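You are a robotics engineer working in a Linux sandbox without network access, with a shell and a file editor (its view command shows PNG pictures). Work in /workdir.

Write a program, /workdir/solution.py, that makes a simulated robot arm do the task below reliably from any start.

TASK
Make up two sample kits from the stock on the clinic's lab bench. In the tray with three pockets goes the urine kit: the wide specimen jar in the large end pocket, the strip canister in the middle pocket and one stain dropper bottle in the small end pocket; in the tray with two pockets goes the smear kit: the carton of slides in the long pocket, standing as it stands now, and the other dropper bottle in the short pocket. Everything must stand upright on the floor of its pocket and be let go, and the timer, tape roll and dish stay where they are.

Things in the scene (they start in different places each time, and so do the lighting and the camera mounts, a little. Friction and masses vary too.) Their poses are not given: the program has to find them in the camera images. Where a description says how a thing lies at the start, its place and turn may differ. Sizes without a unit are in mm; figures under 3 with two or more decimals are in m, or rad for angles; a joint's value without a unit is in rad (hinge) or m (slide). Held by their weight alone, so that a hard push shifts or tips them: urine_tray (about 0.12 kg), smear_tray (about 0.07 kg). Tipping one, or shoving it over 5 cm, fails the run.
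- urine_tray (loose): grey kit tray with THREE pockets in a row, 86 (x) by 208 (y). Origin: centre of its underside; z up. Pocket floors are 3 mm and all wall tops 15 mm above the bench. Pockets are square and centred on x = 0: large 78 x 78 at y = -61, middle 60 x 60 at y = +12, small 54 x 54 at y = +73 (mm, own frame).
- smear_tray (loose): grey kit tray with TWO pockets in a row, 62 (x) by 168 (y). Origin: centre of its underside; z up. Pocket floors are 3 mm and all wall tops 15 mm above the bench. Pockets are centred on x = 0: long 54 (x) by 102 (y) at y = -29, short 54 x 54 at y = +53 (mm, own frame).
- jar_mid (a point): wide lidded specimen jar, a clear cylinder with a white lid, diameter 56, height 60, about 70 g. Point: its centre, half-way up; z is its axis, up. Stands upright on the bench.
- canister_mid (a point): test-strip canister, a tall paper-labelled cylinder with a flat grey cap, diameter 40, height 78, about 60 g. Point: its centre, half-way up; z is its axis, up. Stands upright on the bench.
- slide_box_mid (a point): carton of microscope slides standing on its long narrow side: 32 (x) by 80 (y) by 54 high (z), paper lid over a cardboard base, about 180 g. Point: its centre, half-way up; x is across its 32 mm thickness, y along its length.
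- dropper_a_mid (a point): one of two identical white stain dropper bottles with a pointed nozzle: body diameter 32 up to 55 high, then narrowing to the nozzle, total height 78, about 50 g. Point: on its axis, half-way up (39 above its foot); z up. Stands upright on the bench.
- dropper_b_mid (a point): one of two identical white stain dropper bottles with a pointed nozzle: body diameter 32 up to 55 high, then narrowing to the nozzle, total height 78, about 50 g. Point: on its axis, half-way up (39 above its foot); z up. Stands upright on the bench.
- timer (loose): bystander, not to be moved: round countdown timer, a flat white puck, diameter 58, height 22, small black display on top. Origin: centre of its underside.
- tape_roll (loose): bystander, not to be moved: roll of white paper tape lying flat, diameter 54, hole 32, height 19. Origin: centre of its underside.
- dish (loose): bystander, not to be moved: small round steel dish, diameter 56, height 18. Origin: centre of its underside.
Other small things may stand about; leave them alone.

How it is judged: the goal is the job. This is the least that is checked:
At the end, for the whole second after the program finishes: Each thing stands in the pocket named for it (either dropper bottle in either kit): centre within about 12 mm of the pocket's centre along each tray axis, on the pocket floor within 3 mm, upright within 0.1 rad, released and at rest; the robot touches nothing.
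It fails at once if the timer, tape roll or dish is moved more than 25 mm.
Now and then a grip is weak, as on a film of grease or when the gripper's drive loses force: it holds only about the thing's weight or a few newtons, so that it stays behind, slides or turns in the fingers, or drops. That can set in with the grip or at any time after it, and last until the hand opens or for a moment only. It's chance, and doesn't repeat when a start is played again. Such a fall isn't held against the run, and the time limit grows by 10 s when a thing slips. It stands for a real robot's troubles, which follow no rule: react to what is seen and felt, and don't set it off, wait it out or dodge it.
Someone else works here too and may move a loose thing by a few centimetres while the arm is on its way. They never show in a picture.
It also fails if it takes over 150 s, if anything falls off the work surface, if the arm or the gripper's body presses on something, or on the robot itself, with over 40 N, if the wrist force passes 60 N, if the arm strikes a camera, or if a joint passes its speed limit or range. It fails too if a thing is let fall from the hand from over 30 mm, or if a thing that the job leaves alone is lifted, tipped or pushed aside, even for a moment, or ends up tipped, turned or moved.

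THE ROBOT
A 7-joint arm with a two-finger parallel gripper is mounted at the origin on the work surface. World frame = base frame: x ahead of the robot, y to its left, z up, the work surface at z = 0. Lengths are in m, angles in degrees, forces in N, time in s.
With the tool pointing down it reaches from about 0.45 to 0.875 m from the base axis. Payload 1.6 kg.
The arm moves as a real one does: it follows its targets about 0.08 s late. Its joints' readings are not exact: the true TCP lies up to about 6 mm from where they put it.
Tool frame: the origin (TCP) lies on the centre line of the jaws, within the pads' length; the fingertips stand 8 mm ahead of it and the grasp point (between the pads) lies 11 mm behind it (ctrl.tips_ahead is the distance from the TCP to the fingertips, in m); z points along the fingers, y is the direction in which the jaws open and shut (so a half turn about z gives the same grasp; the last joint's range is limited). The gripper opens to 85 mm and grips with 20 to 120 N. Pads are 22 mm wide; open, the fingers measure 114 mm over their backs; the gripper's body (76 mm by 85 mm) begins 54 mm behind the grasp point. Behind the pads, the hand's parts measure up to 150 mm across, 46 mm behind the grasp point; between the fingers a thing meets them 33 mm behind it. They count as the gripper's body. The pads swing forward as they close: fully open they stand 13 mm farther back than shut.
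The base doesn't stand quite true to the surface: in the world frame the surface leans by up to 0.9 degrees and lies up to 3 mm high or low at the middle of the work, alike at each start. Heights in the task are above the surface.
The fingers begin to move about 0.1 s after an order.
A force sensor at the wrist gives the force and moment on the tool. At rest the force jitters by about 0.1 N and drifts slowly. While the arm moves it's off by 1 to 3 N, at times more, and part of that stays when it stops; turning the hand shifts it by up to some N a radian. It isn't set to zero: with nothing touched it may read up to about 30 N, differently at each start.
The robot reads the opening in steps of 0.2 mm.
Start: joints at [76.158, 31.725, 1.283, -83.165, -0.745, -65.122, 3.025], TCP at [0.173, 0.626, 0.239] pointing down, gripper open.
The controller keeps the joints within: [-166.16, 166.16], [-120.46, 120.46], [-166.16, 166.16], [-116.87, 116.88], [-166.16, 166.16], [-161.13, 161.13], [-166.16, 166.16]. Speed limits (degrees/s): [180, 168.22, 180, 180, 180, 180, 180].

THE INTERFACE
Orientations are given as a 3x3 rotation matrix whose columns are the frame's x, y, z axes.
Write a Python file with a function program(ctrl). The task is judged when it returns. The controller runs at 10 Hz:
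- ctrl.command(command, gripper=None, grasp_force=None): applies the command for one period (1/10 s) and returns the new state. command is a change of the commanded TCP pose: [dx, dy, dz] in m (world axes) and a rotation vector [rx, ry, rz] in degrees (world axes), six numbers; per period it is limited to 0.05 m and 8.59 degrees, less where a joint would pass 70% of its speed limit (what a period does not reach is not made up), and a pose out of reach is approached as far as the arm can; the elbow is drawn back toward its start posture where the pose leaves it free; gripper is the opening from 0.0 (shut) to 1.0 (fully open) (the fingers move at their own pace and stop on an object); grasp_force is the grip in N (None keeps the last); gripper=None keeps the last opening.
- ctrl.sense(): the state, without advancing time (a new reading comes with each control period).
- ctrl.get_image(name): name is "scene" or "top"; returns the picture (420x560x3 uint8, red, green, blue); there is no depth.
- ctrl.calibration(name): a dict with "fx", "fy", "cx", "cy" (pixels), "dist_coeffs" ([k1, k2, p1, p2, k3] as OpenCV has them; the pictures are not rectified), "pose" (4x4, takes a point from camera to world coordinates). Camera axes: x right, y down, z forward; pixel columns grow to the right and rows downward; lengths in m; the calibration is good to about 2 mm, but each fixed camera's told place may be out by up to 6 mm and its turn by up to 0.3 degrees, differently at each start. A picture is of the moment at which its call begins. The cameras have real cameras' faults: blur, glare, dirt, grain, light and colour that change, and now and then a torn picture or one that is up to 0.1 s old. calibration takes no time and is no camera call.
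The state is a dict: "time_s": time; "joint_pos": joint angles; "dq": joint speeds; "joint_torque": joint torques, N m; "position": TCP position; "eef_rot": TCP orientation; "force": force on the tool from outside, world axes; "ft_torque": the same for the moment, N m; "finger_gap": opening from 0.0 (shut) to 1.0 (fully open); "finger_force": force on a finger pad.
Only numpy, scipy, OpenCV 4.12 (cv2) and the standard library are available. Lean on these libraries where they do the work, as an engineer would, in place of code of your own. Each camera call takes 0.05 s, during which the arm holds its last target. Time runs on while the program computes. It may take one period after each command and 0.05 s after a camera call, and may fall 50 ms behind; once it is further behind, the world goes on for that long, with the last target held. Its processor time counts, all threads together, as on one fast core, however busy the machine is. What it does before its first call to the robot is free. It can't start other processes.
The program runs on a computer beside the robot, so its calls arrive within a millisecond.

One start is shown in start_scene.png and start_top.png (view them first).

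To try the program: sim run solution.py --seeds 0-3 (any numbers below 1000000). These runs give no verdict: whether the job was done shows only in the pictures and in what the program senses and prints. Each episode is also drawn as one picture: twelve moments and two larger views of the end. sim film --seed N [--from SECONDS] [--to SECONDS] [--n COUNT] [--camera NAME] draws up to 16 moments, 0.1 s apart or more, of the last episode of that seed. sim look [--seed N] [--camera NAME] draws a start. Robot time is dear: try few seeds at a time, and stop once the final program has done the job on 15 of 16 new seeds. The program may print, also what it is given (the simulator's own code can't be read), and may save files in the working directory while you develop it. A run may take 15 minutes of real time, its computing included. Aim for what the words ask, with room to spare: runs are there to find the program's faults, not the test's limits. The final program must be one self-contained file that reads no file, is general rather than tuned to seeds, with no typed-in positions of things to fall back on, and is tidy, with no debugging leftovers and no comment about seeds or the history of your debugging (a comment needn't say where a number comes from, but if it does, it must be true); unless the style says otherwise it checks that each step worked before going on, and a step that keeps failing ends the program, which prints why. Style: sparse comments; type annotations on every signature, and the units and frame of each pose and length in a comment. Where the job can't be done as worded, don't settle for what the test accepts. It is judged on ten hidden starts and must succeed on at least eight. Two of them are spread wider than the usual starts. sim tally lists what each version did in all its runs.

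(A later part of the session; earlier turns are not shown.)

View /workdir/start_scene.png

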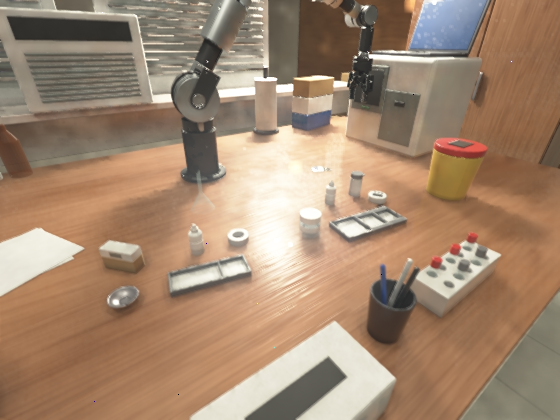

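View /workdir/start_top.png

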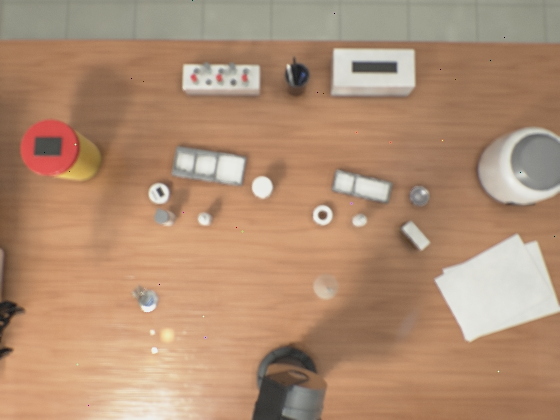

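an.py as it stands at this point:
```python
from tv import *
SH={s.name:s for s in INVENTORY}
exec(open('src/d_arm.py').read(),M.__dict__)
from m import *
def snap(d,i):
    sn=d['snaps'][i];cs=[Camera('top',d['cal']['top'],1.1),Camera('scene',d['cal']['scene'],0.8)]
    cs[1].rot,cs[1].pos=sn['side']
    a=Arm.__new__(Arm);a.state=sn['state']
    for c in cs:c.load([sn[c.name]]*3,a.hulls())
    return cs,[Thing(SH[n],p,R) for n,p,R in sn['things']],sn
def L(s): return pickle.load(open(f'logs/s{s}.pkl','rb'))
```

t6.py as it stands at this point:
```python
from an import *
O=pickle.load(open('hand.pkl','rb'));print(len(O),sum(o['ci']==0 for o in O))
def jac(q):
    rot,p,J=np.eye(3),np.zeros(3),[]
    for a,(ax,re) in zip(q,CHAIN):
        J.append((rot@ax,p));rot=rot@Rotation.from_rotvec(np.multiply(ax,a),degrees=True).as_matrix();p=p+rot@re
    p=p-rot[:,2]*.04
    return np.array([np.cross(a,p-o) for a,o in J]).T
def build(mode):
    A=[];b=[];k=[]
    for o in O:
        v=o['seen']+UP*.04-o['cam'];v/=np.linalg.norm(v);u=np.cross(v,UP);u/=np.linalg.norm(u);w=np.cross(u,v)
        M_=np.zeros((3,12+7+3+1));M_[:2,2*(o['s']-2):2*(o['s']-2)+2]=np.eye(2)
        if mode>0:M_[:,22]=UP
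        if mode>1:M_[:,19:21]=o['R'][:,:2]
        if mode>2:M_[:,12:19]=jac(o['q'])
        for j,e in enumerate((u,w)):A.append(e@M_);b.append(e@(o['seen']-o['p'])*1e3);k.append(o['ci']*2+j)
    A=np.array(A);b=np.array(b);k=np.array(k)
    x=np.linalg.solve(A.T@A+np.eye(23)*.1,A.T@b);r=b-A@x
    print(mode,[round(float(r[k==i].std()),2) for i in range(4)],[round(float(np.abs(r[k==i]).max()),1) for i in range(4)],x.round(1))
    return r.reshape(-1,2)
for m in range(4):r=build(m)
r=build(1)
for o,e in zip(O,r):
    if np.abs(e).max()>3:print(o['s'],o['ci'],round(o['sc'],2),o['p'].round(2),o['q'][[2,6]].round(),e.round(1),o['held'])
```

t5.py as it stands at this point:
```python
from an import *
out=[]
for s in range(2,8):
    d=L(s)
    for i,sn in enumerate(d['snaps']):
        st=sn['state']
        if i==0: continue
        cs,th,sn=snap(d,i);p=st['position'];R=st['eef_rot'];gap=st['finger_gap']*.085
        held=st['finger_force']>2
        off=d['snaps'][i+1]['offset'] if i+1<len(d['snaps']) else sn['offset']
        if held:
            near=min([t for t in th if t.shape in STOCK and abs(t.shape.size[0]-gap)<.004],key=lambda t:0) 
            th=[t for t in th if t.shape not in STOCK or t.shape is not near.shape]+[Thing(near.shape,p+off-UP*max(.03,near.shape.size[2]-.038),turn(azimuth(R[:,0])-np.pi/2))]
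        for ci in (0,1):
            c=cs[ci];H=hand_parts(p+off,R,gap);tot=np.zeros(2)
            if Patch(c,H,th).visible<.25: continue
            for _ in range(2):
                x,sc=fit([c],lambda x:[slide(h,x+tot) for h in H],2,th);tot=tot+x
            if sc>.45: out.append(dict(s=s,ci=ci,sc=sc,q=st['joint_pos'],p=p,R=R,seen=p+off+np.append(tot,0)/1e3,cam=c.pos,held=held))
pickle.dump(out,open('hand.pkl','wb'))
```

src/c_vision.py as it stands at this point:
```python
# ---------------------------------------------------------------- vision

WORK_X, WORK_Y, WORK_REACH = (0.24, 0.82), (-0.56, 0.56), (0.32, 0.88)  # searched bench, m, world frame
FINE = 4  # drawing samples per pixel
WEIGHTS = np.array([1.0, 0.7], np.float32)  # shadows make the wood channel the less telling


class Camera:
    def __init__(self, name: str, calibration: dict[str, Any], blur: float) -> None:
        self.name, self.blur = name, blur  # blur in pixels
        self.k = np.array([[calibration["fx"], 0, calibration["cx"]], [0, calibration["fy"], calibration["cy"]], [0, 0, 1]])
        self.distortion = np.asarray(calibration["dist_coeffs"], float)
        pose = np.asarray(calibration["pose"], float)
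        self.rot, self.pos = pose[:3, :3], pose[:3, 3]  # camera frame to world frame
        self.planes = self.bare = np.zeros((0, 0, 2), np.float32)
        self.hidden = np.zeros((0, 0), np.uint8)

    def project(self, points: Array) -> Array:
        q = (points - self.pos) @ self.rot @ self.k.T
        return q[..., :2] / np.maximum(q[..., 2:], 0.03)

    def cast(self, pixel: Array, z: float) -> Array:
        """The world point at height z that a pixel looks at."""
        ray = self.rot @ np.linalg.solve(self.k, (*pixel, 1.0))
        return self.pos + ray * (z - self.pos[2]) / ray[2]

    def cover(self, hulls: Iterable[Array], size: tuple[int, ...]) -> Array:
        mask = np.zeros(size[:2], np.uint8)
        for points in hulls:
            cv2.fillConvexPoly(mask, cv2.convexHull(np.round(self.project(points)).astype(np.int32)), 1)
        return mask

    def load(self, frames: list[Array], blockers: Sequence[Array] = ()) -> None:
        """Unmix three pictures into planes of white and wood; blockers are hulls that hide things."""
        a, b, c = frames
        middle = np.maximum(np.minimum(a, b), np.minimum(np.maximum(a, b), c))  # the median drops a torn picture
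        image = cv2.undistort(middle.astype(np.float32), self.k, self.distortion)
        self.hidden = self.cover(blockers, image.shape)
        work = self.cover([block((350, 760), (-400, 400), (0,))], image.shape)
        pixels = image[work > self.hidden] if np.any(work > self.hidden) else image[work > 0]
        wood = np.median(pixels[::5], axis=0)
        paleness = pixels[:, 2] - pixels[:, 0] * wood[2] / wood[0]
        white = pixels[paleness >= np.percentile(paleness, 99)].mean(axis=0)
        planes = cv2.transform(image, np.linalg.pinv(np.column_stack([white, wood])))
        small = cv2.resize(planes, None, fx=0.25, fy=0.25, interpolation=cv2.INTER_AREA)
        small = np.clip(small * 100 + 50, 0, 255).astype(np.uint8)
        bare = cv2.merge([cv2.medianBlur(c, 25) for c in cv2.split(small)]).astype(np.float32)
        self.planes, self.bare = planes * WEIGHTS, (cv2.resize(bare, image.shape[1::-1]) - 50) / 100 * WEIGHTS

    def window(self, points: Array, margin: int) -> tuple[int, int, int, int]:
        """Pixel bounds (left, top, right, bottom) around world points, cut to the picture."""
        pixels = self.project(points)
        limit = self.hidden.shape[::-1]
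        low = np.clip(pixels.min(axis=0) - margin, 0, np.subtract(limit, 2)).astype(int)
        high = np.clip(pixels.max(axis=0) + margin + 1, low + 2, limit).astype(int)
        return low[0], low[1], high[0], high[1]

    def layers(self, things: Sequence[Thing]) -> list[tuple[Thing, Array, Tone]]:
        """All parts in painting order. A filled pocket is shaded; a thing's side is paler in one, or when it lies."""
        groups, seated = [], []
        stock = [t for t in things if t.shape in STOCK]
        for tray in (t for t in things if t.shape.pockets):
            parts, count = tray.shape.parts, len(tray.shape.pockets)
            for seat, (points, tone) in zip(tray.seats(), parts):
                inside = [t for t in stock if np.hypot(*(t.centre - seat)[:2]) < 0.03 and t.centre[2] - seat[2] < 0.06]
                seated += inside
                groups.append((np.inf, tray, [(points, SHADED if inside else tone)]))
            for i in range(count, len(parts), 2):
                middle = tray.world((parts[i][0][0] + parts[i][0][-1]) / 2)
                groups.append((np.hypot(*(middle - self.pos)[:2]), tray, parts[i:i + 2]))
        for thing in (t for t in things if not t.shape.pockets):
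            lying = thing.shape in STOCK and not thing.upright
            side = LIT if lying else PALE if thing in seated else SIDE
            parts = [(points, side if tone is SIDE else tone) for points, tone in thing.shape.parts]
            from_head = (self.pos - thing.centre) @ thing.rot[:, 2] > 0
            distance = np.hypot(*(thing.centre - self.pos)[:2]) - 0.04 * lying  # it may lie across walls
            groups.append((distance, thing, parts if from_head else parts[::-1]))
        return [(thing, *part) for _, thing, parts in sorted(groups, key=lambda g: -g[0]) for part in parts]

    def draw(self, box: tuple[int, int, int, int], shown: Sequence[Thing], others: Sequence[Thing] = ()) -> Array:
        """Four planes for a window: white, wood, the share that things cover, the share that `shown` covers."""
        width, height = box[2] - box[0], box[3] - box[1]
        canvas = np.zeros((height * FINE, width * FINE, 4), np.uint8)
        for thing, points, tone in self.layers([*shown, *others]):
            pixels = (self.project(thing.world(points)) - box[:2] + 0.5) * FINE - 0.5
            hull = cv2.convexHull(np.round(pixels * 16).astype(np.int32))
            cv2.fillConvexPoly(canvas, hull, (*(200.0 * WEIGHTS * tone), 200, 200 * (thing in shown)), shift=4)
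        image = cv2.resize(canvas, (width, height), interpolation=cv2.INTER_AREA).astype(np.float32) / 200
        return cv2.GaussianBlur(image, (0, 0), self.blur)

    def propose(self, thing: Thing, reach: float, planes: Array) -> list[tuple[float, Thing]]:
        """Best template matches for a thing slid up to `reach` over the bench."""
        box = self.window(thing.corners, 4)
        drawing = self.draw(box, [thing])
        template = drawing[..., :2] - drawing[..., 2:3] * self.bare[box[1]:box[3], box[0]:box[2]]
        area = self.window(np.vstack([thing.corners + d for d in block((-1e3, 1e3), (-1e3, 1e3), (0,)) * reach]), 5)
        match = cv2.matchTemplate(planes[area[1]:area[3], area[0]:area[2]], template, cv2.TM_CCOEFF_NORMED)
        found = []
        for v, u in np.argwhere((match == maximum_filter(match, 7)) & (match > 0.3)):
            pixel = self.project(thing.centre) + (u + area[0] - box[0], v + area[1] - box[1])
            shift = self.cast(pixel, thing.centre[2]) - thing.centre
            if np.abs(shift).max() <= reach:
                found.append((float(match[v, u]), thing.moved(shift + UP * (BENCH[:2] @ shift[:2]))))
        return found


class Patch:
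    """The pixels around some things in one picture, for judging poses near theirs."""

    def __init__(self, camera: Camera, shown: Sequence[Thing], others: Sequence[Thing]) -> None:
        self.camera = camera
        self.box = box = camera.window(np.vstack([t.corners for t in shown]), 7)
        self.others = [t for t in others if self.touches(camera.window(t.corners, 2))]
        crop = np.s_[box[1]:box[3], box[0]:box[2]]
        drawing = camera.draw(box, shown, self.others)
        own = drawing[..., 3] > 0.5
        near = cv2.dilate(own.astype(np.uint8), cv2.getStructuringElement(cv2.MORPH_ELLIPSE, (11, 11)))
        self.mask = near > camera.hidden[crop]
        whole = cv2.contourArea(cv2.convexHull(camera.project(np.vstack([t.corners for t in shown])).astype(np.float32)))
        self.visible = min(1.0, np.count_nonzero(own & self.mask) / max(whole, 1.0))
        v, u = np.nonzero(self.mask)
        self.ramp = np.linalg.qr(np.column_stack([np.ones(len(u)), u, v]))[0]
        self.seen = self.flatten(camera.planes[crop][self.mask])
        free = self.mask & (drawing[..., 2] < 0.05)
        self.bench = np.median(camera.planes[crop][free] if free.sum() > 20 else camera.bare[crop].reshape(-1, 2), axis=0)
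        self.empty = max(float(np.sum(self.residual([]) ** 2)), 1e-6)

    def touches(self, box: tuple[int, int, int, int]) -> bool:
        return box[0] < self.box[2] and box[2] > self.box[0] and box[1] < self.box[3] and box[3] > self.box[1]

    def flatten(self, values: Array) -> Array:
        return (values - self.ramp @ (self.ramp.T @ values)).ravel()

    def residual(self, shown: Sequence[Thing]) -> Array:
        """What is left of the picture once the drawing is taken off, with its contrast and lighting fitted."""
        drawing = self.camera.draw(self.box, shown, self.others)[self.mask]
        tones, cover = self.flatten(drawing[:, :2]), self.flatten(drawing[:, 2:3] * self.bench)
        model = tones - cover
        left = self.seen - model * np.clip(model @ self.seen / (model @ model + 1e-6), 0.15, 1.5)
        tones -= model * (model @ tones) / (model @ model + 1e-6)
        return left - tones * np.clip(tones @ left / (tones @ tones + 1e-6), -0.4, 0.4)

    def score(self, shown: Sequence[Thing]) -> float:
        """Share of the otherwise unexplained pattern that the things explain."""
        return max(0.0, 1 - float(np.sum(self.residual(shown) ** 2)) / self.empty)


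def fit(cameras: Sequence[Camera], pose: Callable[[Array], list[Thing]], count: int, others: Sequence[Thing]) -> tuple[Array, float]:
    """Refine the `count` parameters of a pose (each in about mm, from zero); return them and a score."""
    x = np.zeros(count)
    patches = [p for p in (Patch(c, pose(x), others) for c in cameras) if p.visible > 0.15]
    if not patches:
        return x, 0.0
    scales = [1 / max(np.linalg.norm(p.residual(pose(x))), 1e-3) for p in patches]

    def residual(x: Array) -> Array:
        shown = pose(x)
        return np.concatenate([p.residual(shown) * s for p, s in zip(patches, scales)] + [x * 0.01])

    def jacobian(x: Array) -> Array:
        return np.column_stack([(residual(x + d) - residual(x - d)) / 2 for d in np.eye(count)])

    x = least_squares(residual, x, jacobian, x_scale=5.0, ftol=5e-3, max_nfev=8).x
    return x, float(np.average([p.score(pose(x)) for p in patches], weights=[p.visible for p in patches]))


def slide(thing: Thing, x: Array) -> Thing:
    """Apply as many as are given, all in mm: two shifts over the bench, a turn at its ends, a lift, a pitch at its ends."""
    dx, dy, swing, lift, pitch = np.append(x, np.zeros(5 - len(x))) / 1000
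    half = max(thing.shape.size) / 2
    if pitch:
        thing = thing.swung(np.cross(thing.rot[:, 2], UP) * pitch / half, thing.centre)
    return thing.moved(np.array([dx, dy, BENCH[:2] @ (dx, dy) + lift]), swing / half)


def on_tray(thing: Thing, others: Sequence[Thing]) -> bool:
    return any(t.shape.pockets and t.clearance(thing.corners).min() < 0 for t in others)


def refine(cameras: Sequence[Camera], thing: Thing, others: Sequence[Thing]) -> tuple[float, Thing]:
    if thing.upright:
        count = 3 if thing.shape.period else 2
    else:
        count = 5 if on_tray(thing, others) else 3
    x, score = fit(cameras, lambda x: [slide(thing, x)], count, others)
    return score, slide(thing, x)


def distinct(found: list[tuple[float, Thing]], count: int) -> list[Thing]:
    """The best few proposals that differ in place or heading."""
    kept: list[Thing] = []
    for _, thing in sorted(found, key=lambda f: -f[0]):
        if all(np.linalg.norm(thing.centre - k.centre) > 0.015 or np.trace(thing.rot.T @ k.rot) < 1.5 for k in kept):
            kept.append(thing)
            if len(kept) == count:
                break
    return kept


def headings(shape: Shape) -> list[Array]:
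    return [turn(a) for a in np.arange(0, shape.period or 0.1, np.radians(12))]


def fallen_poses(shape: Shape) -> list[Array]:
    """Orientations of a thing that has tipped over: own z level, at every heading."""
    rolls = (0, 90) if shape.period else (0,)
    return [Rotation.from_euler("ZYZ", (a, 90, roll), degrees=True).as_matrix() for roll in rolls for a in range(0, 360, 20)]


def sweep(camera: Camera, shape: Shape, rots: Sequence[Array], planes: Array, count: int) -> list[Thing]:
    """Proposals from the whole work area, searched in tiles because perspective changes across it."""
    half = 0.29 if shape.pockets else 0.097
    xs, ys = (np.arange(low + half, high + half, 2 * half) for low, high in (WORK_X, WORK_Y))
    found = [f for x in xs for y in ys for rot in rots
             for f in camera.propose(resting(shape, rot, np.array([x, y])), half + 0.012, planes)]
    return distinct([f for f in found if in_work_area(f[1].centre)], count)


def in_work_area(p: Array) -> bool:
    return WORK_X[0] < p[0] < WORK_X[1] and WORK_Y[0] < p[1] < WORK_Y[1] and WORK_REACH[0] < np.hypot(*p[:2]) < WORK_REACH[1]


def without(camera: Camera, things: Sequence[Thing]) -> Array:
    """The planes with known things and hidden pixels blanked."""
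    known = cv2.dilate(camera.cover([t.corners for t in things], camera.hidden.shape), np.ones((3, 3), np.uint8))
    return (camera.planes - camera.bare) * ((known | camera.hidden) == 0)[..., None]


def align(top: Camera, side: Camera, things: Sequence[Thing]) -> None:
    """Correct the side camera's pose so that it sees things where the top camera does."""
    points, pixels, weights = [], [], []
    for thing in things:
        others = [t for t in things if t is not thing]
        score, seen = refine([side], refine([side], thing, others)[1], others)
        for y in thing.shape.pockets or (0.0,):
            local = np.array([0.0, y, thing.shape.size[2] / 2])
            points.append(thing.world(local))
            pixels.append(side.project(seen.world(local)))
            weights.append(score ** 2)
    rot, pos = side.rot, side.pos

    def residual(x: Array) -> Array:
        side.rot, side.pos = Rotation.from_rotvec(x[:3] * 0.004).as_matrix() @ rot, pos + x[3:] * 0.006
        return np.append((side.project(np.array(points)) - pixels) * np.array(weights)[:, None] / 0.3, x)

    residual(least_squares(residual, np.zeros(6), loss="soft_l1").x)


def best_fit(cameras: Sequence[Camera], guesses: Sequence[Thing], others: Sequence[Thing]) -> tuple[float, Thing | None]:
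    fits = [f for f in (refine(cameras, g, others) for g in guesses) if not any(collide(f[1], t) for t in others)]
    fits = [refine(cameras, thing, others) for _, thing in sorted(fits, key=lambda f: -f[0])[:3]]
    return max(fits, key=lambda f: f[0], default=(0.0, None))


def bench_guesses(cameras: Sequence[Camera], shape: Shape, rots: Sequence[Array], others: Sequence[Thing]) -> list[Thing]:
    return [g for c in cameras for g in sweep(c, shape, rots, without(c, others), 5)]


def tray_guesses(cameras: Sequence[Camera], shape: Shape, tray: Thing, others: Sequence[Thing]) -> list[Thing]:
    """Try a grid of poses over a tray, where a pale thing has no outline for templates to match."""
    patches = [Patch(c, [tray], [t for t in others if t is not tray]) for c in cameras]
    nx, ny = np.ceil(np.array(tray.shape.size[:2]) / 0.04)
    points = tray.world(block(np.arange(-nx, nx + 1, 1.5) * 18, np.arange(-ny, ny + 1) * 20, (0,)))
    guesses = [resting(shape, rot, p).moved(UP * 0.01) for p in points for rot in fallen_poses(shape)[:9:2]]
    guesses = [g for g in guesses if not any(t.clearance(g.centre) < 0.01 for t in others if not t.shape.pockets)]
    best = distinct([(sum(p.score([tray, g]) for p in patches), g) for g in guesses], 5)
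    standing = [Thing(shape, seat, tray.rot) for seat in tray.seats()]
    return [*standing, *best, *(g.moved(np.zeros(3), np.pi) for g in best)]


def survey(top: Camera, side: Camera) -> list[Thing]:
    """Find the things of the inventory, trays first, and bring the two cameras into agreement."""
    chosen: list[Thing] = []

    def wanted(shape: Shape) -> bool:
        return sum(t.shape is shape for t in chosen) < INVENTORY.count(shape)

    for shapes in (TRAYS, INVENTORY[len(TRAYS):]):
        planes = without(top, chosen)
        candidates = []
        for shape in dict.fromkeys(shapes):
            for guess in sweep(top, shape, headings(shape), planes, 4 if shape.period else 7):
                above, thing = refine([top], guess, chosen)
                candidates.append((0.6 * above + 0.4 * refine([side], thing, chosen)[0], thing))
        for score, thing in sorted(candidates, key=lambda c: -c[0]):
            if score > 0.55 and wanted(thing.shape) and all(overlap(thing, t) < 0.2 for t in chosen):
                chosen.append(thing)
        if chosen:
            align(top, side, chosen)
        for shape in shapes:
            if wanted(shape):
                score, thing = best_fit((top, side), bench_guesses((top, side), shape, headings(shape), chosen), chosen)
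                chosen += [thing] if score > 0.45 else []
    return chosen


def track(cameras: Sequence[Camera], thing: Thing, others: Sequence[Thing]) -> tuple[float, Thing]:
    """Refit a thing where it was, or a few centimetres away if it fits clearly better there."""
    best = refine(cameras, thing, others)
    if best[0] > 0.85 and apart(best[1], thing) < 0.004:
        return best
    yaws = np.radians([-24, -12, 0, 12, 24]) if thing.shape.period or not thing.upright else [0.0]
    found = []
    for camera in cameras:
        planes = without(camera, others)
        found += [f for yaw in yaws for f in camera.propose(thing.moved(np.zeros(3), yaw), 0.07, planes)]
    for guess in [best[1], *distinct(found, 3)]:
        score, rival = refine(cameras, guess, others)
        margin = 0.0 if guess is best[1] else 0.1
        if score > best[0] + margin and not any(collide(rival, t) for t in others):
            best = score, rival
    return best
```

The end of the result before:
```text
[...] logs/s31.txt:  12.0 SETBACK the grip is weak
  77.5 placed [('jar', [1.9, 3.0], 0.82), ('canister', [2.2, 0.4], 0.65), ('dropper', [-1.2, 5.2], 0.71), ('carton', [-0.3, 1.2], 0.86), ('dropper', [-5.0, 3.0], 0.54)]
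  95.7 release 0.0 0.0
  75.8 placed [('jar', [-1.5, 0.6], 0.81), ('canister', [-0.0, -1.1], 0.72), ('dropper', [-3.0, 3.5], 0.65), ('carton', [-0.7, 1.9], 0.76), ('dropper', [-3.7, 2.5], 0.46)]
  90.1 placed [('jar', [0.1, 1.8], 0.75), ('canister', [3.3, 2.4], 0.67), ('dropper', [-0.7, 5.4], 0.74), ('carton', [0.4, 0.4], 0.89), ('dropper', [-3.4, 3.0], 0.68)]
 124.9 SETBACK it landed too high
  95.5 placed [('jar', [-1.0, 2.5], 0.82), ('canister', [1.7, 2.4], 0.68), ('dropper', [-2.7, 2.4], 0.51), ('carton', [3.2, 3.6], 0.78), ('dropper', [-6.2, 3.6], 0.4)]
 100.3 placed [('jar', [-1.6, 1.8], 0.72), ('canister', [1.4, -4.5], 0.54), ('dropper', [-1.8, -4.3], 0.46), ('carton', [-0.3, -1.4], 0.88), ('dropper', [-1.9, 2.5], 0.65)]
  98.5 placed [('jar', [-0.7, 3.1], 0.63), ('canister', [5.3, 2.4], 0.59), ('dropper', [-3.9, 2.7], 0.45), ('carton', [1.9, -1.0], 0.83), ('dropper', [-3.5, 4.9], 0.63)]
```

```bash
cd /workdir; export OMP_NUM_THREADS=1 OPENBLAS_NUM_THREADS=1; awk '$1<41' logs/s25.txt | grep -v -e timer -e tape -e dish | cut -c1-170; echo; awk '$1<56' logs/s28.txt | grep -v -e timer -e tape -e dish| cut -c1-170; cp logs/s25.pkl data/f25.pkl; cp logs/s28.pkl data/f28.pkl
cat > show.py <<'E'
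from an import *
rows=[]
for a in sys.argv[1:]:
    f,i=a.split(':');cs,th,sn=snap(pickle.load(open(f,'rb')),int(i));print(a,sn['state']['time_s'])
    rows.append(np.hstack([overlay(sn['top'],cs[0],th)[360:840,390:1380],overlay(sn['scene'],cs[1],th)[440:920,270:1260]]))
cv2.imwrite('x.png',np.vstack(rows)[...,::-1])
E
python3 - <<'E'
import pickle
for s in(25,28):print([round(x['state']['time_s']) for x in pickle.load(open(f'/workdir/data/f{s}.pkl','rb'))['snaps']])
E
python3 show.py data/f25.pkl:1 data/f25.pkl:7 data/f28.pkl:1 data/f28.pkl:7
```

View /workdir/x.png

```text
   5.3 hand top 0.84 [-6.3  1.8] was [0. 0.]
   5.4 look urine tray 0.87 0.0
   5.5 look smear tray 0.83 0.3
   5.5 look carton 0.93 0.6
   5.5 look jar 0.92 0.4
   5.6 look dropper 0.9 1.1
   5.7 look canister 0.75 0.2
   5.8 look dropper 0.71 0.0
   6.0 plan canister [0.499 0.116 0.006] [(120, 0, 72, 29), (120, 0, 56, 21)] [0.695 0.084 0.007]
   8.1 hand top 0.0 [-5.9  1.4] was [-5.9  1.4]
   8.1 hand scene 0.58 [-4.8 -0.6] was [-5.9  1.4]
   8.3 glance canister 0.52 5.5
  12.9 hand scene 0.76 [-8.4  2.6] was [-5.9  0.7]
  13.5 glance urine tray 0.81 1.2
  13.8 sag 0.39 [[0.48, 2.07, 5.66], [0.41, 1.13, 9.58]]
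  15.9 touch True -0.1
  15.9 release 25.6 39.3
  19.4 hand top 0.8 [-7.4  0.8] was [-6.4  0.9]
  19.4 look urine tray 0.86 0.4
  19.5 look smear tray 0.83 0.4
  19.5 look carton 0.93 0.2
  19.5 look jar 0.91 0.0
  19.6 look dropper 0.9 0.0
  19.8 look canister 0.5 2.0
  19.9 look dropper 0.8 0.0
  19.9 placed [('canister', [1.8, 0.8], 0.5)]
  20.0 plan dropper [ 0.367 -0.27   0.005] [(-20, 0, 64, 29), (-20, 0, 48, 21)] [ 0.478 -0.077  0.007]
  23.5 hand top 0.0 [-6.8  1. ] was [-6.8  1. ]
  23.5 hand scene 0.79 [0.6 3.4] was [-6.8  1. ]
  23.6 glance dropper 0.88 2.0
  28.3 hand scene 0.64 [-4.8  1.6] was [-6.9  1.9]
  28.6 glance smear tray 0.7 0.9
  28.8 sag 0.48 [[0.48, -0.75, -2.38], [0.34, 2.21, 19.14]]
  30.9 touch True 1.1
  30.9 release 27.2 30.9
  34.5 hand top 0.81 [-6.7  0.7] was [-6.8  2.1]
  34.6 look urine tray 0.85 0.0
  34.8 look smear tray 0.81 0.8
  34.8 look carton 0.93 0.2
  34.9 look jar 0.91 0.3
  35.1 look dropper 0.32 4.6
  35.4 look canister 0.54 0.0
  35.5 look dropper 0.8 0.0
  39.2 find dropper [(0.37, [0.478, -0.077, 0.046], [0.0, 0.0, 1.0]), (0.46, [0.298, -0.457, 0.02], [-0.35, 0.94, 0.0]), (0.31, [0.474, -0.074, 0.046], [0.0, 0.0, 1.0])]
  39.2 placed [('canister', [1.8, 0.8], 0.54)]
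  39.2 plan dropper [ 0.311 -0.494  0.02 ] [(-70, 0, 58, 24), (-140, 0, 62, 27)] [ 0.535 -0.326  0.019]

   5.5 hand top 0.89 [-6.9  9.1] was [0. 0.]
   5.5 look smear tray 0.96 0.3
   5.6 look urine tray 0.95 0.0
   5.6 look jar 0.96 0.1
   5.6 look carton 0.95 0.3
   5.6 look dropper 0.95 0.6
   5.7 look dropper 0.94 0.3
   5.7 look canister 0.91 0.8
   5.9 plan dropper [ 0.437 -0.088  0.005] [(-30, 0, 64, 29), (-30, 0, 48, 21)] [ 0.619 -0.017  0.006]
   8.6 hand top 0.0 [-6.4  7.8] was [-6.4  7.8]
   8.6 hand scene 0.74 [2.6 4.8] was [-6.4  7.8]
   8.7 glance dropper 0.95 3.0
   8.7 glance canister 0.9 1.5
  13.3 hand scene 0.76 [0.5 6.2] was [-5.9  8.2]
  13.4 glance smear tray 0.94 0.7
  13.8 sag 0.58 [[0.59, -0.72, -1.21], [0.53, -0.72, -0.13]]
  15.8 touch True 2.0
  15.8 release 25.5 30.9
  19.4 hand top 0.85 [-8.7  7.5] was [-4.1  8. ]
  19.5 look smear tray 0.95 0.6
  19.5 look urine tray 0.94 0.0
  19.5 look jar 0.96 0.0
  19.5 look carton 0.95 0.0
  19.9 look dropper 0.45 7.8
  19.9 look dropper 0.94 0.0
  19.9 look canister 0.91 0.0
  19.9 placed [('dropper', [-3.9, 7.0], 0.45)]
  20.1 plan canister [ 0.448 -0.194  0.004] [(-30, 0, 72, 29), (-30, 0, 56, 21)] [0.524 0.112 0.008]
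  23.2 hand top 0.0 [-6.2  8.5] was [-6.2  8.5]
  23.2 hand scene 0.7 [0.2 8. ] was [-6.2  8.5]
  23.3 glance dropper 0.92 2.1
  23.3 glance canister 0.89 1.3
  28.8 hand scene 0.71 [-0.1  5.4] was [-5.9  8.8]
  28.9 glance urine tray 0.93 0.7
  28.9 sag 0.67 [[0.74, 2.83, -4.44]]
  31.3 touch True 2.0
  31.3 release 27.1 39.3
  34.4 hand top 0.84 [-8.2  7.6] was [-5.   8.8]
  34.5 look smear tray 0.95 0.0
  34.5 look urine tray 0.94 0.1
  34.5 look jar 0.96 0.0
  34.5 look carton 0.95 0.0
  34.9 look dropper 0.45 0.0
  35.0 look dropper 0.93 0.0
  35.2 look canister 0.4 2.2
  35.2 placed [('canister', [1.1, -1.9], 0.4), ('dropper', [-3.9, 7.0], 0.45)]
  35.3 plan jar [0.459 0.363 0.007] [(-80, 0, 85, 29), (-80, 0, 72, 20)] [0.508 0.041 0.008]
  36.8 hand top 0.83 [-6.1  8.9] was [-6.2  8.9]
  36.8 hand scene 0.4 [-6.4  8.9] was [-6.1  8.9]
  36.8 glance jar 0.93 0.0
  42.4 hand scene 0.71 [-3.4  8.4] was [-6.2  8.9]
  42.4 glance urine tray 0.91 1.0
  42.5 sag 0.65 [[0.72, 3.42, -0.95]]
  44.9 touch True 1.4
  44.9 release 28.9 55.2
  48.2 hand top 0.87 [-6.9  8.2] was [-6.  9.]
  48.2 look smear tray 0.95 0.0
  48.3 look urine tray 0.91 0.7
  48.4 look jar 0.86 3.3
  48.4 look carton 0.95 0.0
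  48.7 look dropper 0.46 0.6
  48.8 look dropper 0.94 0.0
  49.1 look canister 0.65 19.8
  49.1 placed [('jar', [2.9, 1.6], 0.86), ('dropper', [-4.2, 7.4], 0.46)]
  49.2 plan canister [0.539 0.097 0.007] [(-100, 0, 72, 26), (-90, 0, 56, 20)] [0.524 0.113 0.008]
  51.4 hand top 0.0 [-6.2  9. ] was [-6.2  9. ]
  51.4 hand scene 0.8 [-4.3  9.8] was [-6.2  9. ]
  51.5 glance urine tray 0.89 0.6
  51.8 glance jar 0.81 0.6
  52.1 glance canister 0.77 19.0
  53.3 SETBACK a finger came down on something
  55.9 hand top 0.88 [-6.3  7.7] was [-6.   9.1]
[0, 5, 8, 13, 19, 23, 28, 34, 43, 52, 59, 68, 75, 84, 91]
[0, 5, 8, 13, 19, 23, 28, 34, 36, 42, 48, 51, 56, 70, 74, 88, 99, 113, 117, 122]
data/f25.pkl:1 5.0333
data/f25.pkl:7 34.2333
data/f28.pkl:1 5.175
data/f28.pkl:7 34.1
```

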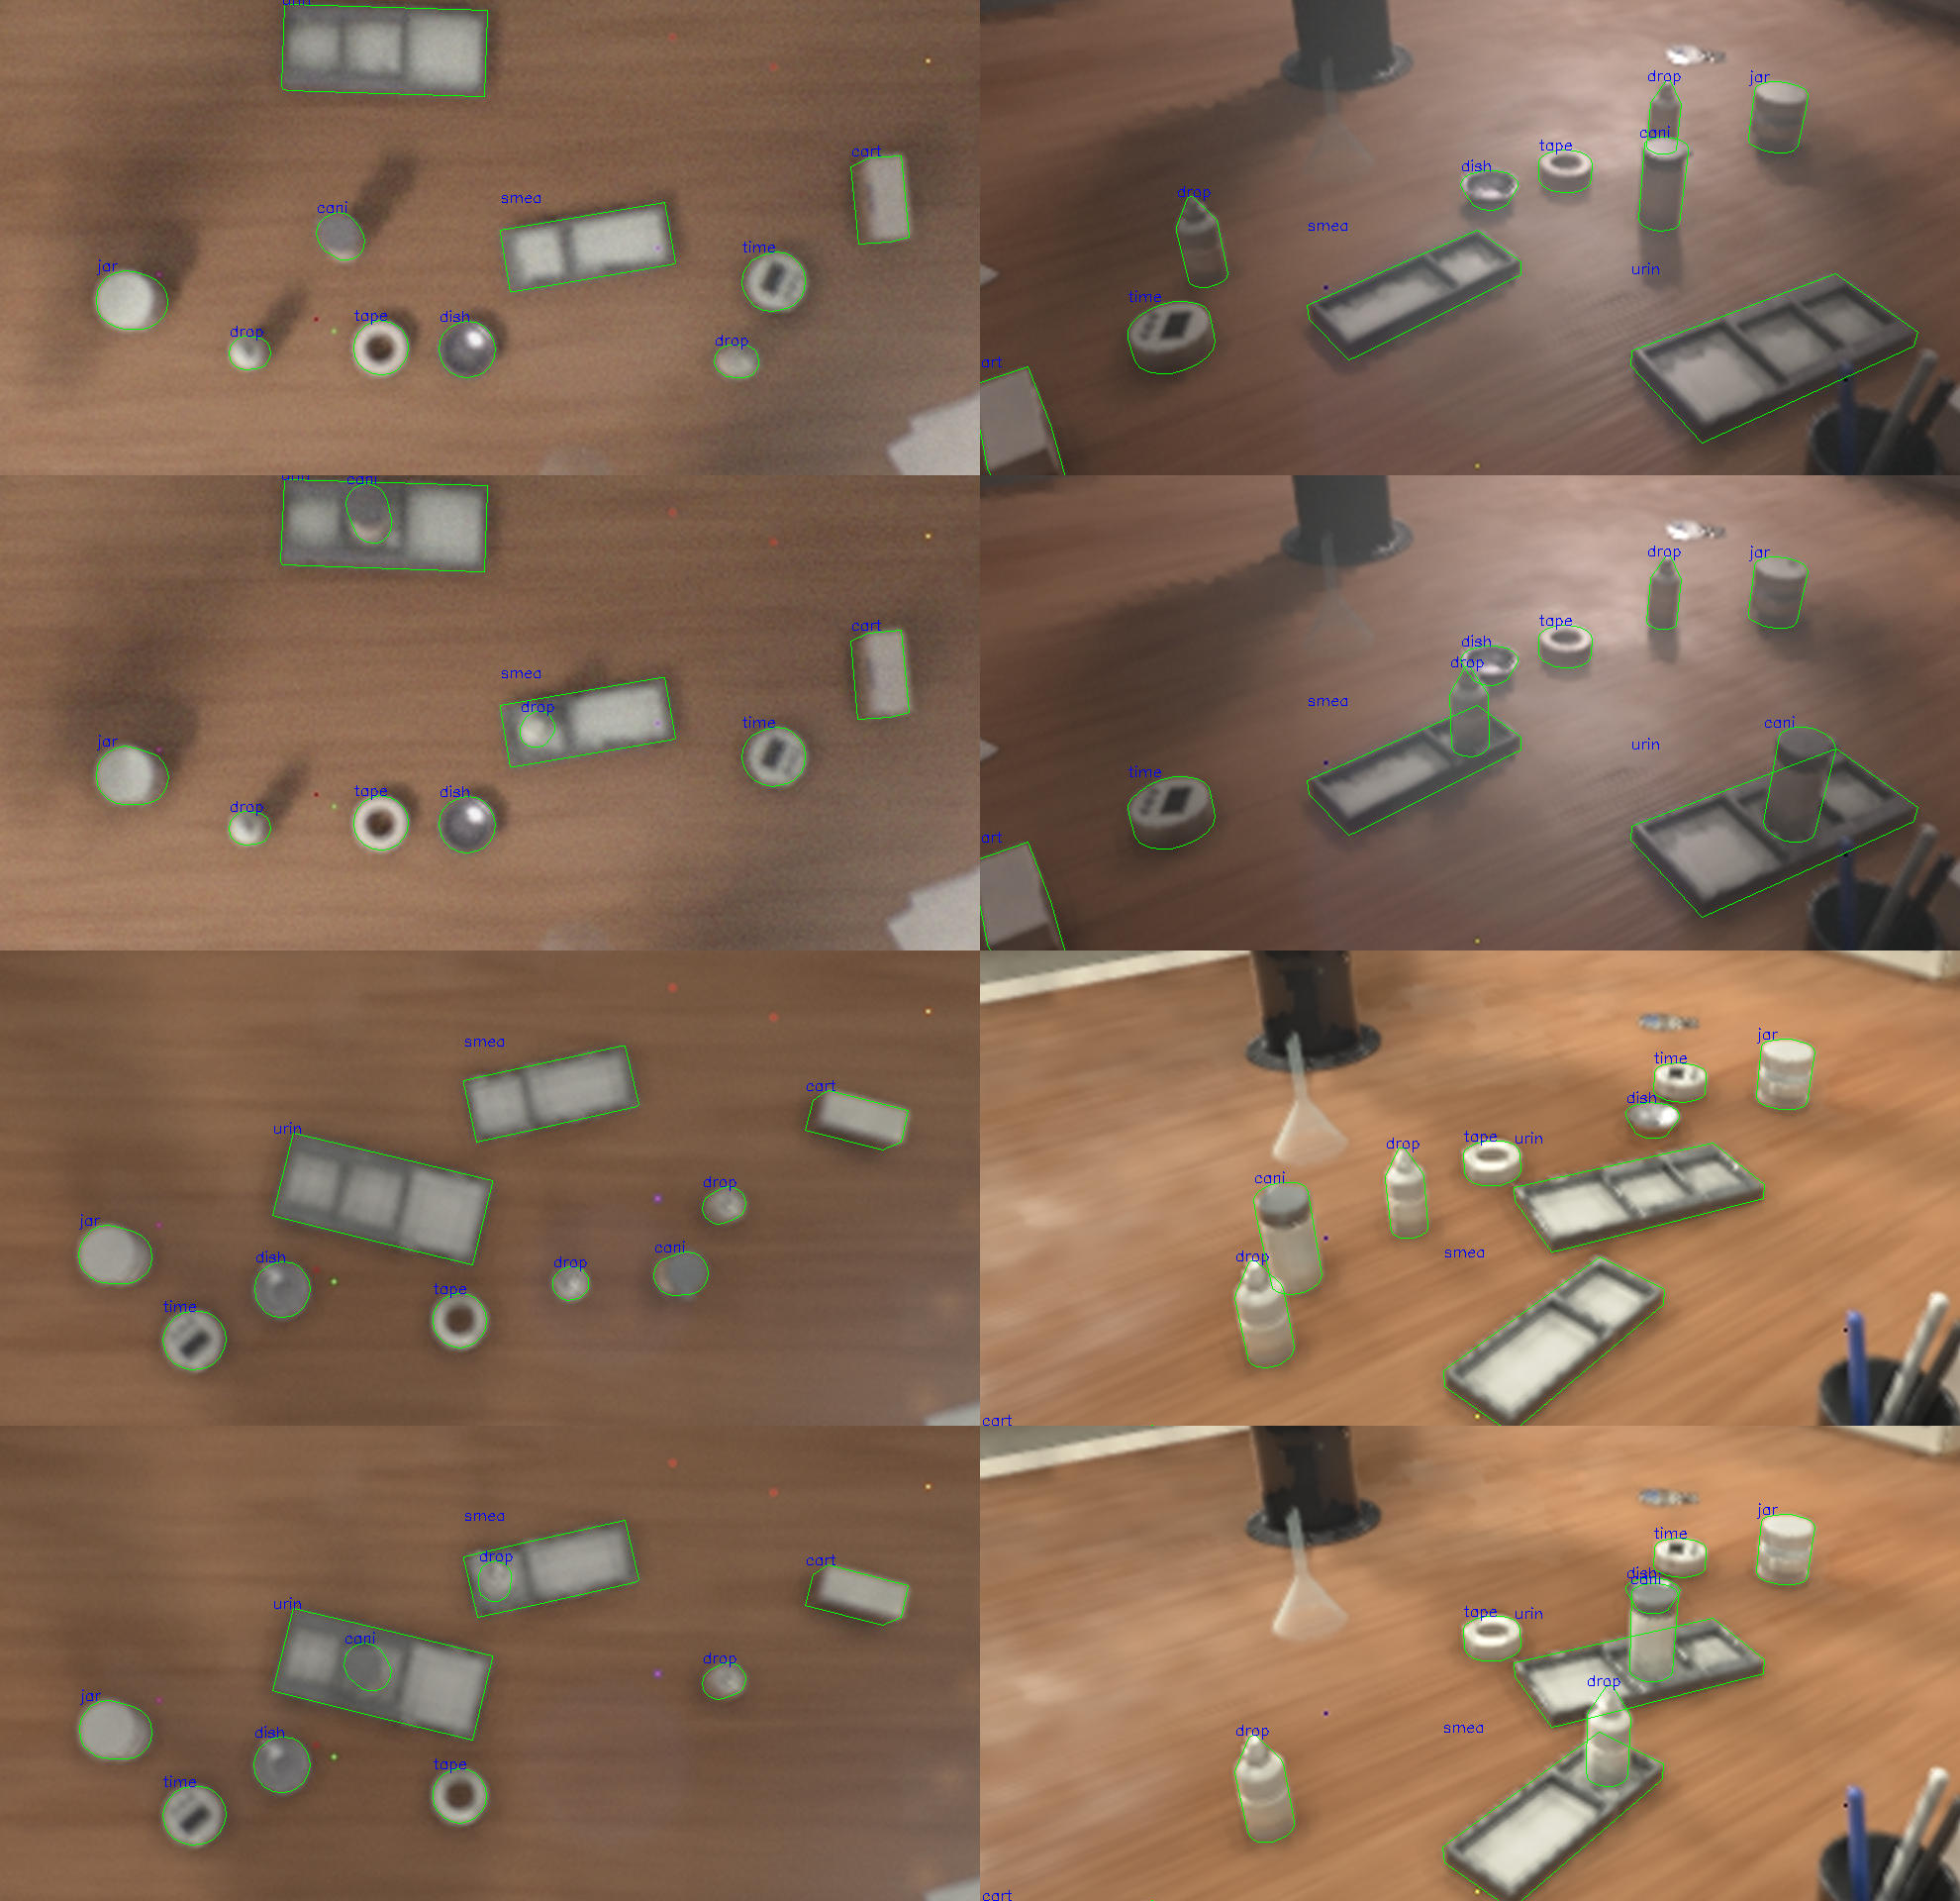

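```bash
cd /workdir; export OMP_NUM_THREADS=1 OPENBLAS_NUM_THREADS=1
sed -i 's/for s in range(2,8):/for s in [2,3,4,5,6,7,24,26,27,29,30,31]:/' t5.py; python3 t5.py
cat > t6.py <<'E'
from an import *
O=pickle.load(open('hand.pkl','rb'));S=sorted({o['s'] for o in O});print(len(O),sum(o['ci']==0 for o in O))
def jac(q):
    rot,p,J=np.eye(3),np.zeros(3),[]
    for a,(ax,re) in zip(q,CHAIN):
        J.append((rot@ax,p));rot=rot@Rotation.from_rotvec(np.multiply(ax,a),degrees=True).as_matrix();p=p+rot@re
    p=p-rot[:,2]*.04
    return np.array([np.cross(a,p-o) for a,o in J]).T
n=len(S)*5
def build(mode):
    A=[];b=[];k=[]
    for o in O:
        v=o['seen']+UP*.04-o['cam'];v/=np.linalg.norm(v);u=np.cross(v,UP);u/=np.linalg.norm(u);w=np.cross(u,v)
        M_=np.zeros((3,n+13));i=5*S.index(o['s']);M_[:2,i:i+2]=np.eye(2);d=o['p'][:2]-(.55,0)
        if 'r' in mode:M_[:2,i+2]=(-d[1],d[0])
        if 's' in mode:M_[:2,i+3]=d
        if 'z' in mode and o['ci']:M_[2,i+4]=1
        if 'j' in mode:M_[:,n:n+7]=jac(o['q']);M_[:,n+7]=UP
        if 't' in mode:M_[:,n+8]=UP;M_[2,n+9:n+11]=d
        for j,e in enumerate((u,w)):A.append(e@M_);b.append(e@(o['seen']-o['p'])*1e3);k.append(o['ci']*2+j)
    A=np.array(A);b=np.array(b);k=np.array(k)
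    x=np.linalg.solve(A.T@A+np.eye(n+13)*.1,A.T@b);r=b-A@x
    print(mode,[round(float(r[k==i].std()),2) for i in range(4)],[round(float(np.abs(r[k==i]).max()),1) for i in range(4)],x[n:].round(1))
    if mode in('rsz','rszj'):print(x[:n].reshape(-1,5).T.round(1))
    return r.reshape(-1,2)
for m in ('','r','rs','z','rsz','j','t','rsj','rst','rszj'):r=build(m)
r=build('rs');B={}
for o,e in zip(O,r):
    if o['ci']:B.setdefault((round(o['p'][1]/.2),int(o['held'])),[]).append(e)
for k in sorted(B):print(k,len(B[k]),np.mean(B[k],0).round(1),np.std(B[k],0).round(1))
E
python3 t6.py
```

```text
209 77
 [1.0, 1.12, 1.49, 1.7] [2.6, 2.5, 4.9, 4.5] [0. 0. 0. 0. 0. 0. 0. 0. 0. 0. 0. 0. 0.]
r [0.71, 0.97, 1.09, 1.74] [2.0, 2.3, 3.8, 5.2] [0. 0. 0. 0. 0. 0. 0. 0. 0. 0. 0. 0. 0.]
rs [0.69, 0.82, 0.76, 1.69] [2.1, 2.7, 1.9, 5.0] [0. 0. 0. 0. 0. 0. 0. 0. 0. 0. 0. 0. 0.]
z [0.97, 1.13, 1.46, 1.65] [2.2, 2.7, 4.8, 4.9] [0. 0. 0. 0. 0. 0. 0. 0. 0. 0. 0. 0. 0.]
rsz [0.7, 0.82, 0.68, 1.64] [2.1, 2.2, 1.6, 5.5] [0. 0. 0. 0. 0. 0. 0. 0. 0. 0. 0. 0. 0.]
[[ 4.7 -0.9 -4.6 -3.1 -2.8 -2.6 -6.  -7.9  2.4 -1.7 -6.8  6.1]
 [ 4.3  0.4  3.6  4.8  1.8  3.  11.8  5.3  0.3  3.5  2.9  5. ]
 [ 0.2 -0.4 -2.5 -2.8  5.3  5.   3.7 -2.7  1.3  3.6  4.4  2.2]
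 [ 3.4  2.3 -1.6 -3.9 -0.2 -0.4 -1.9 -2.7  2.1 -3.2 -5.6  1.7]
 [-0.9  0.5 -0.9 -1.8  0.3 -1.  -0.4 -0.9 -0.1 -0.3 -0.7 -1.2]]
j [0.99, 1.13, 1.22, 1.67] [2.8, 2.6, 3.7, 6.0] [-0.4  4.2  4.  -2.5 -3.5  2.8 -0.   2.7  0.   0.   0.   0.   0. ]
t [1.0, 1.16, 1.44, 1.63] [2.5, 2.6, 4.6, 4.9] [ 0.   0.   0.   0.   0.   0.   0.   0.  -0.9 -3.4 -1.6  0.   0. ]
rsj [0.71, 0.86, 0.62, 1.61] [2.3, 2.5, 1.3, 5.6] [ 0.7  4.4  3.2 -2.  -1.1  1.9  0.   2.7  0.   0.   0.   0.   0. ]
rst [0.71, 0.87, 0.67, 1.54] [2.3, 2.6, 1.7, 4.5] [ 0.   0.   0.   0.   0.   0.   0.   0.  -0.6 -5.8 -2.1  0.   0. ]
rszj [0.69, 0.83, 0.55, 1.58] [2.1, 2.2, 1.6, 5.7] [ 0.6  3.5  3.4 -2.3 -0.8  1.1 -0.   4.4  0.   0.   0.   0.   0. ]
[[ 6.1  0.4 -3.5 -1.9 -1.6 -1.4 -4.8 -6.6  3.5 -0.3 -5.5  7.4]
 [ 2.5 -1.3  1.7  3.1  0.2  1.   9.9  3.5 -1.3  1.6  1.2  3. ]
 [-2.1 -2.7 -5.2 -5.4  2.6  2.2  1.  -5.1 -1.2  1.1  2.  -0.4]
 [ 4.1  2.8 -1.  -3.5  0.   0.5 -1.5 -2.1  2.4 -2.3 -4.9  2.4]
 [-2.2 -0.9 -2.1 -2.9 -1.2 -2.2 -1.5 -2.3 -1.6 -1.5 -2.1 -2.4]]
rs [0.69, 0.82, 0.76, 1.69] [2.1, 2.7, 1.9, 5.0] [0. 0. 0. 0. 0. 0. 0. 0. 0. 0. 0. 0. 0.]
(-2, 0) 9 [0.8 0.2] [0.6 2.4]
(-1, 0) 14 [0.5 0.8] [0.7 1.9]
(-1, 1) 18 [ 0.6 -0.3] [0.5 1.6]
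(0, 0) 9 [-0.1 -0.3] [0.5 1.6]
(0, 1) 18 [ 0.1 -0.8] [0.8 0.9]
(1, 0) 18 [-0.6 -0.4] [0.6 1.5]
(1, 1) 21 [-0.3 -1.2] [0.6 1.5]
(2, 0) 23 [-0.4 -0.4] [0.6 1.6]
(2, 1) 2 [-1.  -2.2] [0.2 1.1]
```

```bash
cd /workdir; export OMP_NUM_THREADS=1 OPENBLAS_NUM_THREADS=1
python3 - <<'E'
p='src/c_vision.py';s=open(p).read()
a=s.index("def track(")
s=s[:a]+'''def evidence(cameras: Sequence[Camera], a: Thing, b: Thing, others: Sequence[Thing]) -> float:
    """Log of how much more misfit pose b leaves than pose a on the same pixels, summed over the cameras."""
    patches = [p for p in (Patch(c, [a, b], others) for c in cameras) if p.visible > 0.1]
    return sum(float(np.log(np.sum(p.residual([b]) ** 2) / np.sum(p.residual([a]) ** 2))) for p in patches)


def track(cameras: Sequence[Camera], thing: Thing, others: Sequence[Thing]) -> tuple[float, Thing]:
    """Refit a thing where it was, or a few centimetres away if it fits clearly better there."""
    best = refine(cameras, thing, others)
    if best[0] > 0.85 and apart(best[1], thing) < 0.004:
        return best
    best = refine(cameras, best[1], others)
    yaws = np.radians([-24, -12, 0, 12, 24]) if thing.shape.period or not thing.upright else [0.0]
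    found = []
    for camera in cameras:
        planes = without(camera, others)
        found += [f for yaw in yaws for f in camera.propose(thing.moved(np.zeros(3), yaw), 0.07, planes)]
    for guess in distinct(found, 3):
        score, rival = refine(cameras, guess, others)
        if score > best[0] and not any(collide(rival, t) for t in others) and evidence(cameras, rival, best[1], others) > 0.3:
            best = score, rival
    return best


'''
s=s.replace("near = cv2.dilate(own.astype(np.uint8), cv2.getStructuringElement(cv2.MORPH_ELLIPSE, (11, 11)))","near = cv2.dilate(own.astype(np.uint8), cv2.getStructuringElement(cv2.MORPH_ELLIPSE, (2 * rim + 1,) * 2))")
s=s.replace("        self.box = box = camera.window(np.vstack([t.corners for t in shown]), 7)","        rim = RIM if shown[0].shape in STOCK and on_tray(shown[0], others) else 5  # pixels; on a tray, out to the bench\n        self.box = box = camera.window(np.vstack([t.corners for t in shown]), rim + 2)")
s=s.replace("FINE = 4","RIM = 5\nFINE = 4")
open(p,'w').write(s)
E
cat > t10.py <<'E'
from an import *
def one(a):
    s,rim=a;M.RIM=rim
    d=L(s);pos=[];neg=[]
    for i,sn in enumerate(d['snaps']):
        if i==0 or np.linalg.norm(sn['state']['position']-(.27,.49,.17))>.01 or (s in(25,28) and sn['state']['time_s']>50):continue
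        cs,th,sn=snap(d,i)
        for tr in th[:2]:
            for seat,sh in zip(tr.seats(),(JAR,CANISTER,DROPPER) if tr.shape is URINE_TRAY else (CARTON,DROPPER)):
                ins=[t for t in th if t.shape is sh and np.linalg.norm(t.pos-seat)<.02]
                ot=[t for t in th if t not in ins]
                if not ins and i>2: continue
                sc,f=track(cs,Thing(sh,seat,tr.rot),ot)
                (pos if ins else neg).append((s,sh.name,sc,*((f.pos-seat)@tr.rot*1e3)[:2]))
    return pos,neg
from multiprocessing import Pool
for rim in (5,9,13):
    R=Pool(4).map(one,[(s,rim) for s in [2,3,4,5,6,7,8,24,25,26,27,28,29,30,31]]);P=sum([r[0] for r in R],[]);N=sum([r[1] for r in R],[])
    print('rim',rim,'neg',np.percentile([n[2] for n in N],[50,90,100]).round(2))
    for n in('jar','canister','dropper','carton'):
        A=np.array([p[2:] for p in P if p[1]==n]);print(' ',n,len(A),np.percentile(A[:,0],[0,10,50]).round(2),A[:,1:].mean(0).round(1),A[:,1:].std(0).round(1),np.abs(A[:,1:]).max(0).round(1))
E
python3 t10.py
```

```text
rim 5 neg [0.   0.   0.12]
  jar 53 [0.59 0.63 0.75] [-0.8  1.5] [1.2 1. ] [2.7 3.5]
  canister 42 [0.37 0.41 0.63] [ 1.8 -0.1] [1.3 1.9] [5.5 4.4]
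  dropper 96 [0.31 0.45 0.57] [-2.5  2.2] [1.7 1.9] [6.4 7. ]
  carton 18 [0.73 0.76 0.84] [-0.1 -0.5] [2.  2.8] [4.  9.2]
rim 9 neg [0. 0. 0.]
  jar 53 [0.45 0.6  0.72] [-0.8  1.4] [1.2 1. ] [3.3 3.6]
  canister 42 [0.39 0.55 0.67] [ 1.7 -0.1] [1.3 1.9] [5.5 4.5]
  dropper 96 [0.22 0.41 0.53] [-2.5  2.2] [1.6 1.8] [5.8 6.1]
  carton 18 [0.65 0.76 0.83] [-0.  -0.6] [2.  2.8] [4.2 9.2]
rim 13 neg [0. 0. 0.]
  jar 53 [0.34 0.54 0.68] [-0.9  1.3] [1.2 1. ] [3.4 3.6]
  canister 42 [0.38 0.51 0.67] [ 1.7 -0.1] [1.3 1.9] [5.5 4.3]
  dropper 96 [0.22 0.37 0.47] [-2.5  2.3] [1.5 1.8] [5.7 6.4]
  carton 18 [0.61 0.71 0.8 ] [-0.  -0.6] [2.  2.7] [4.2 9.1]
```

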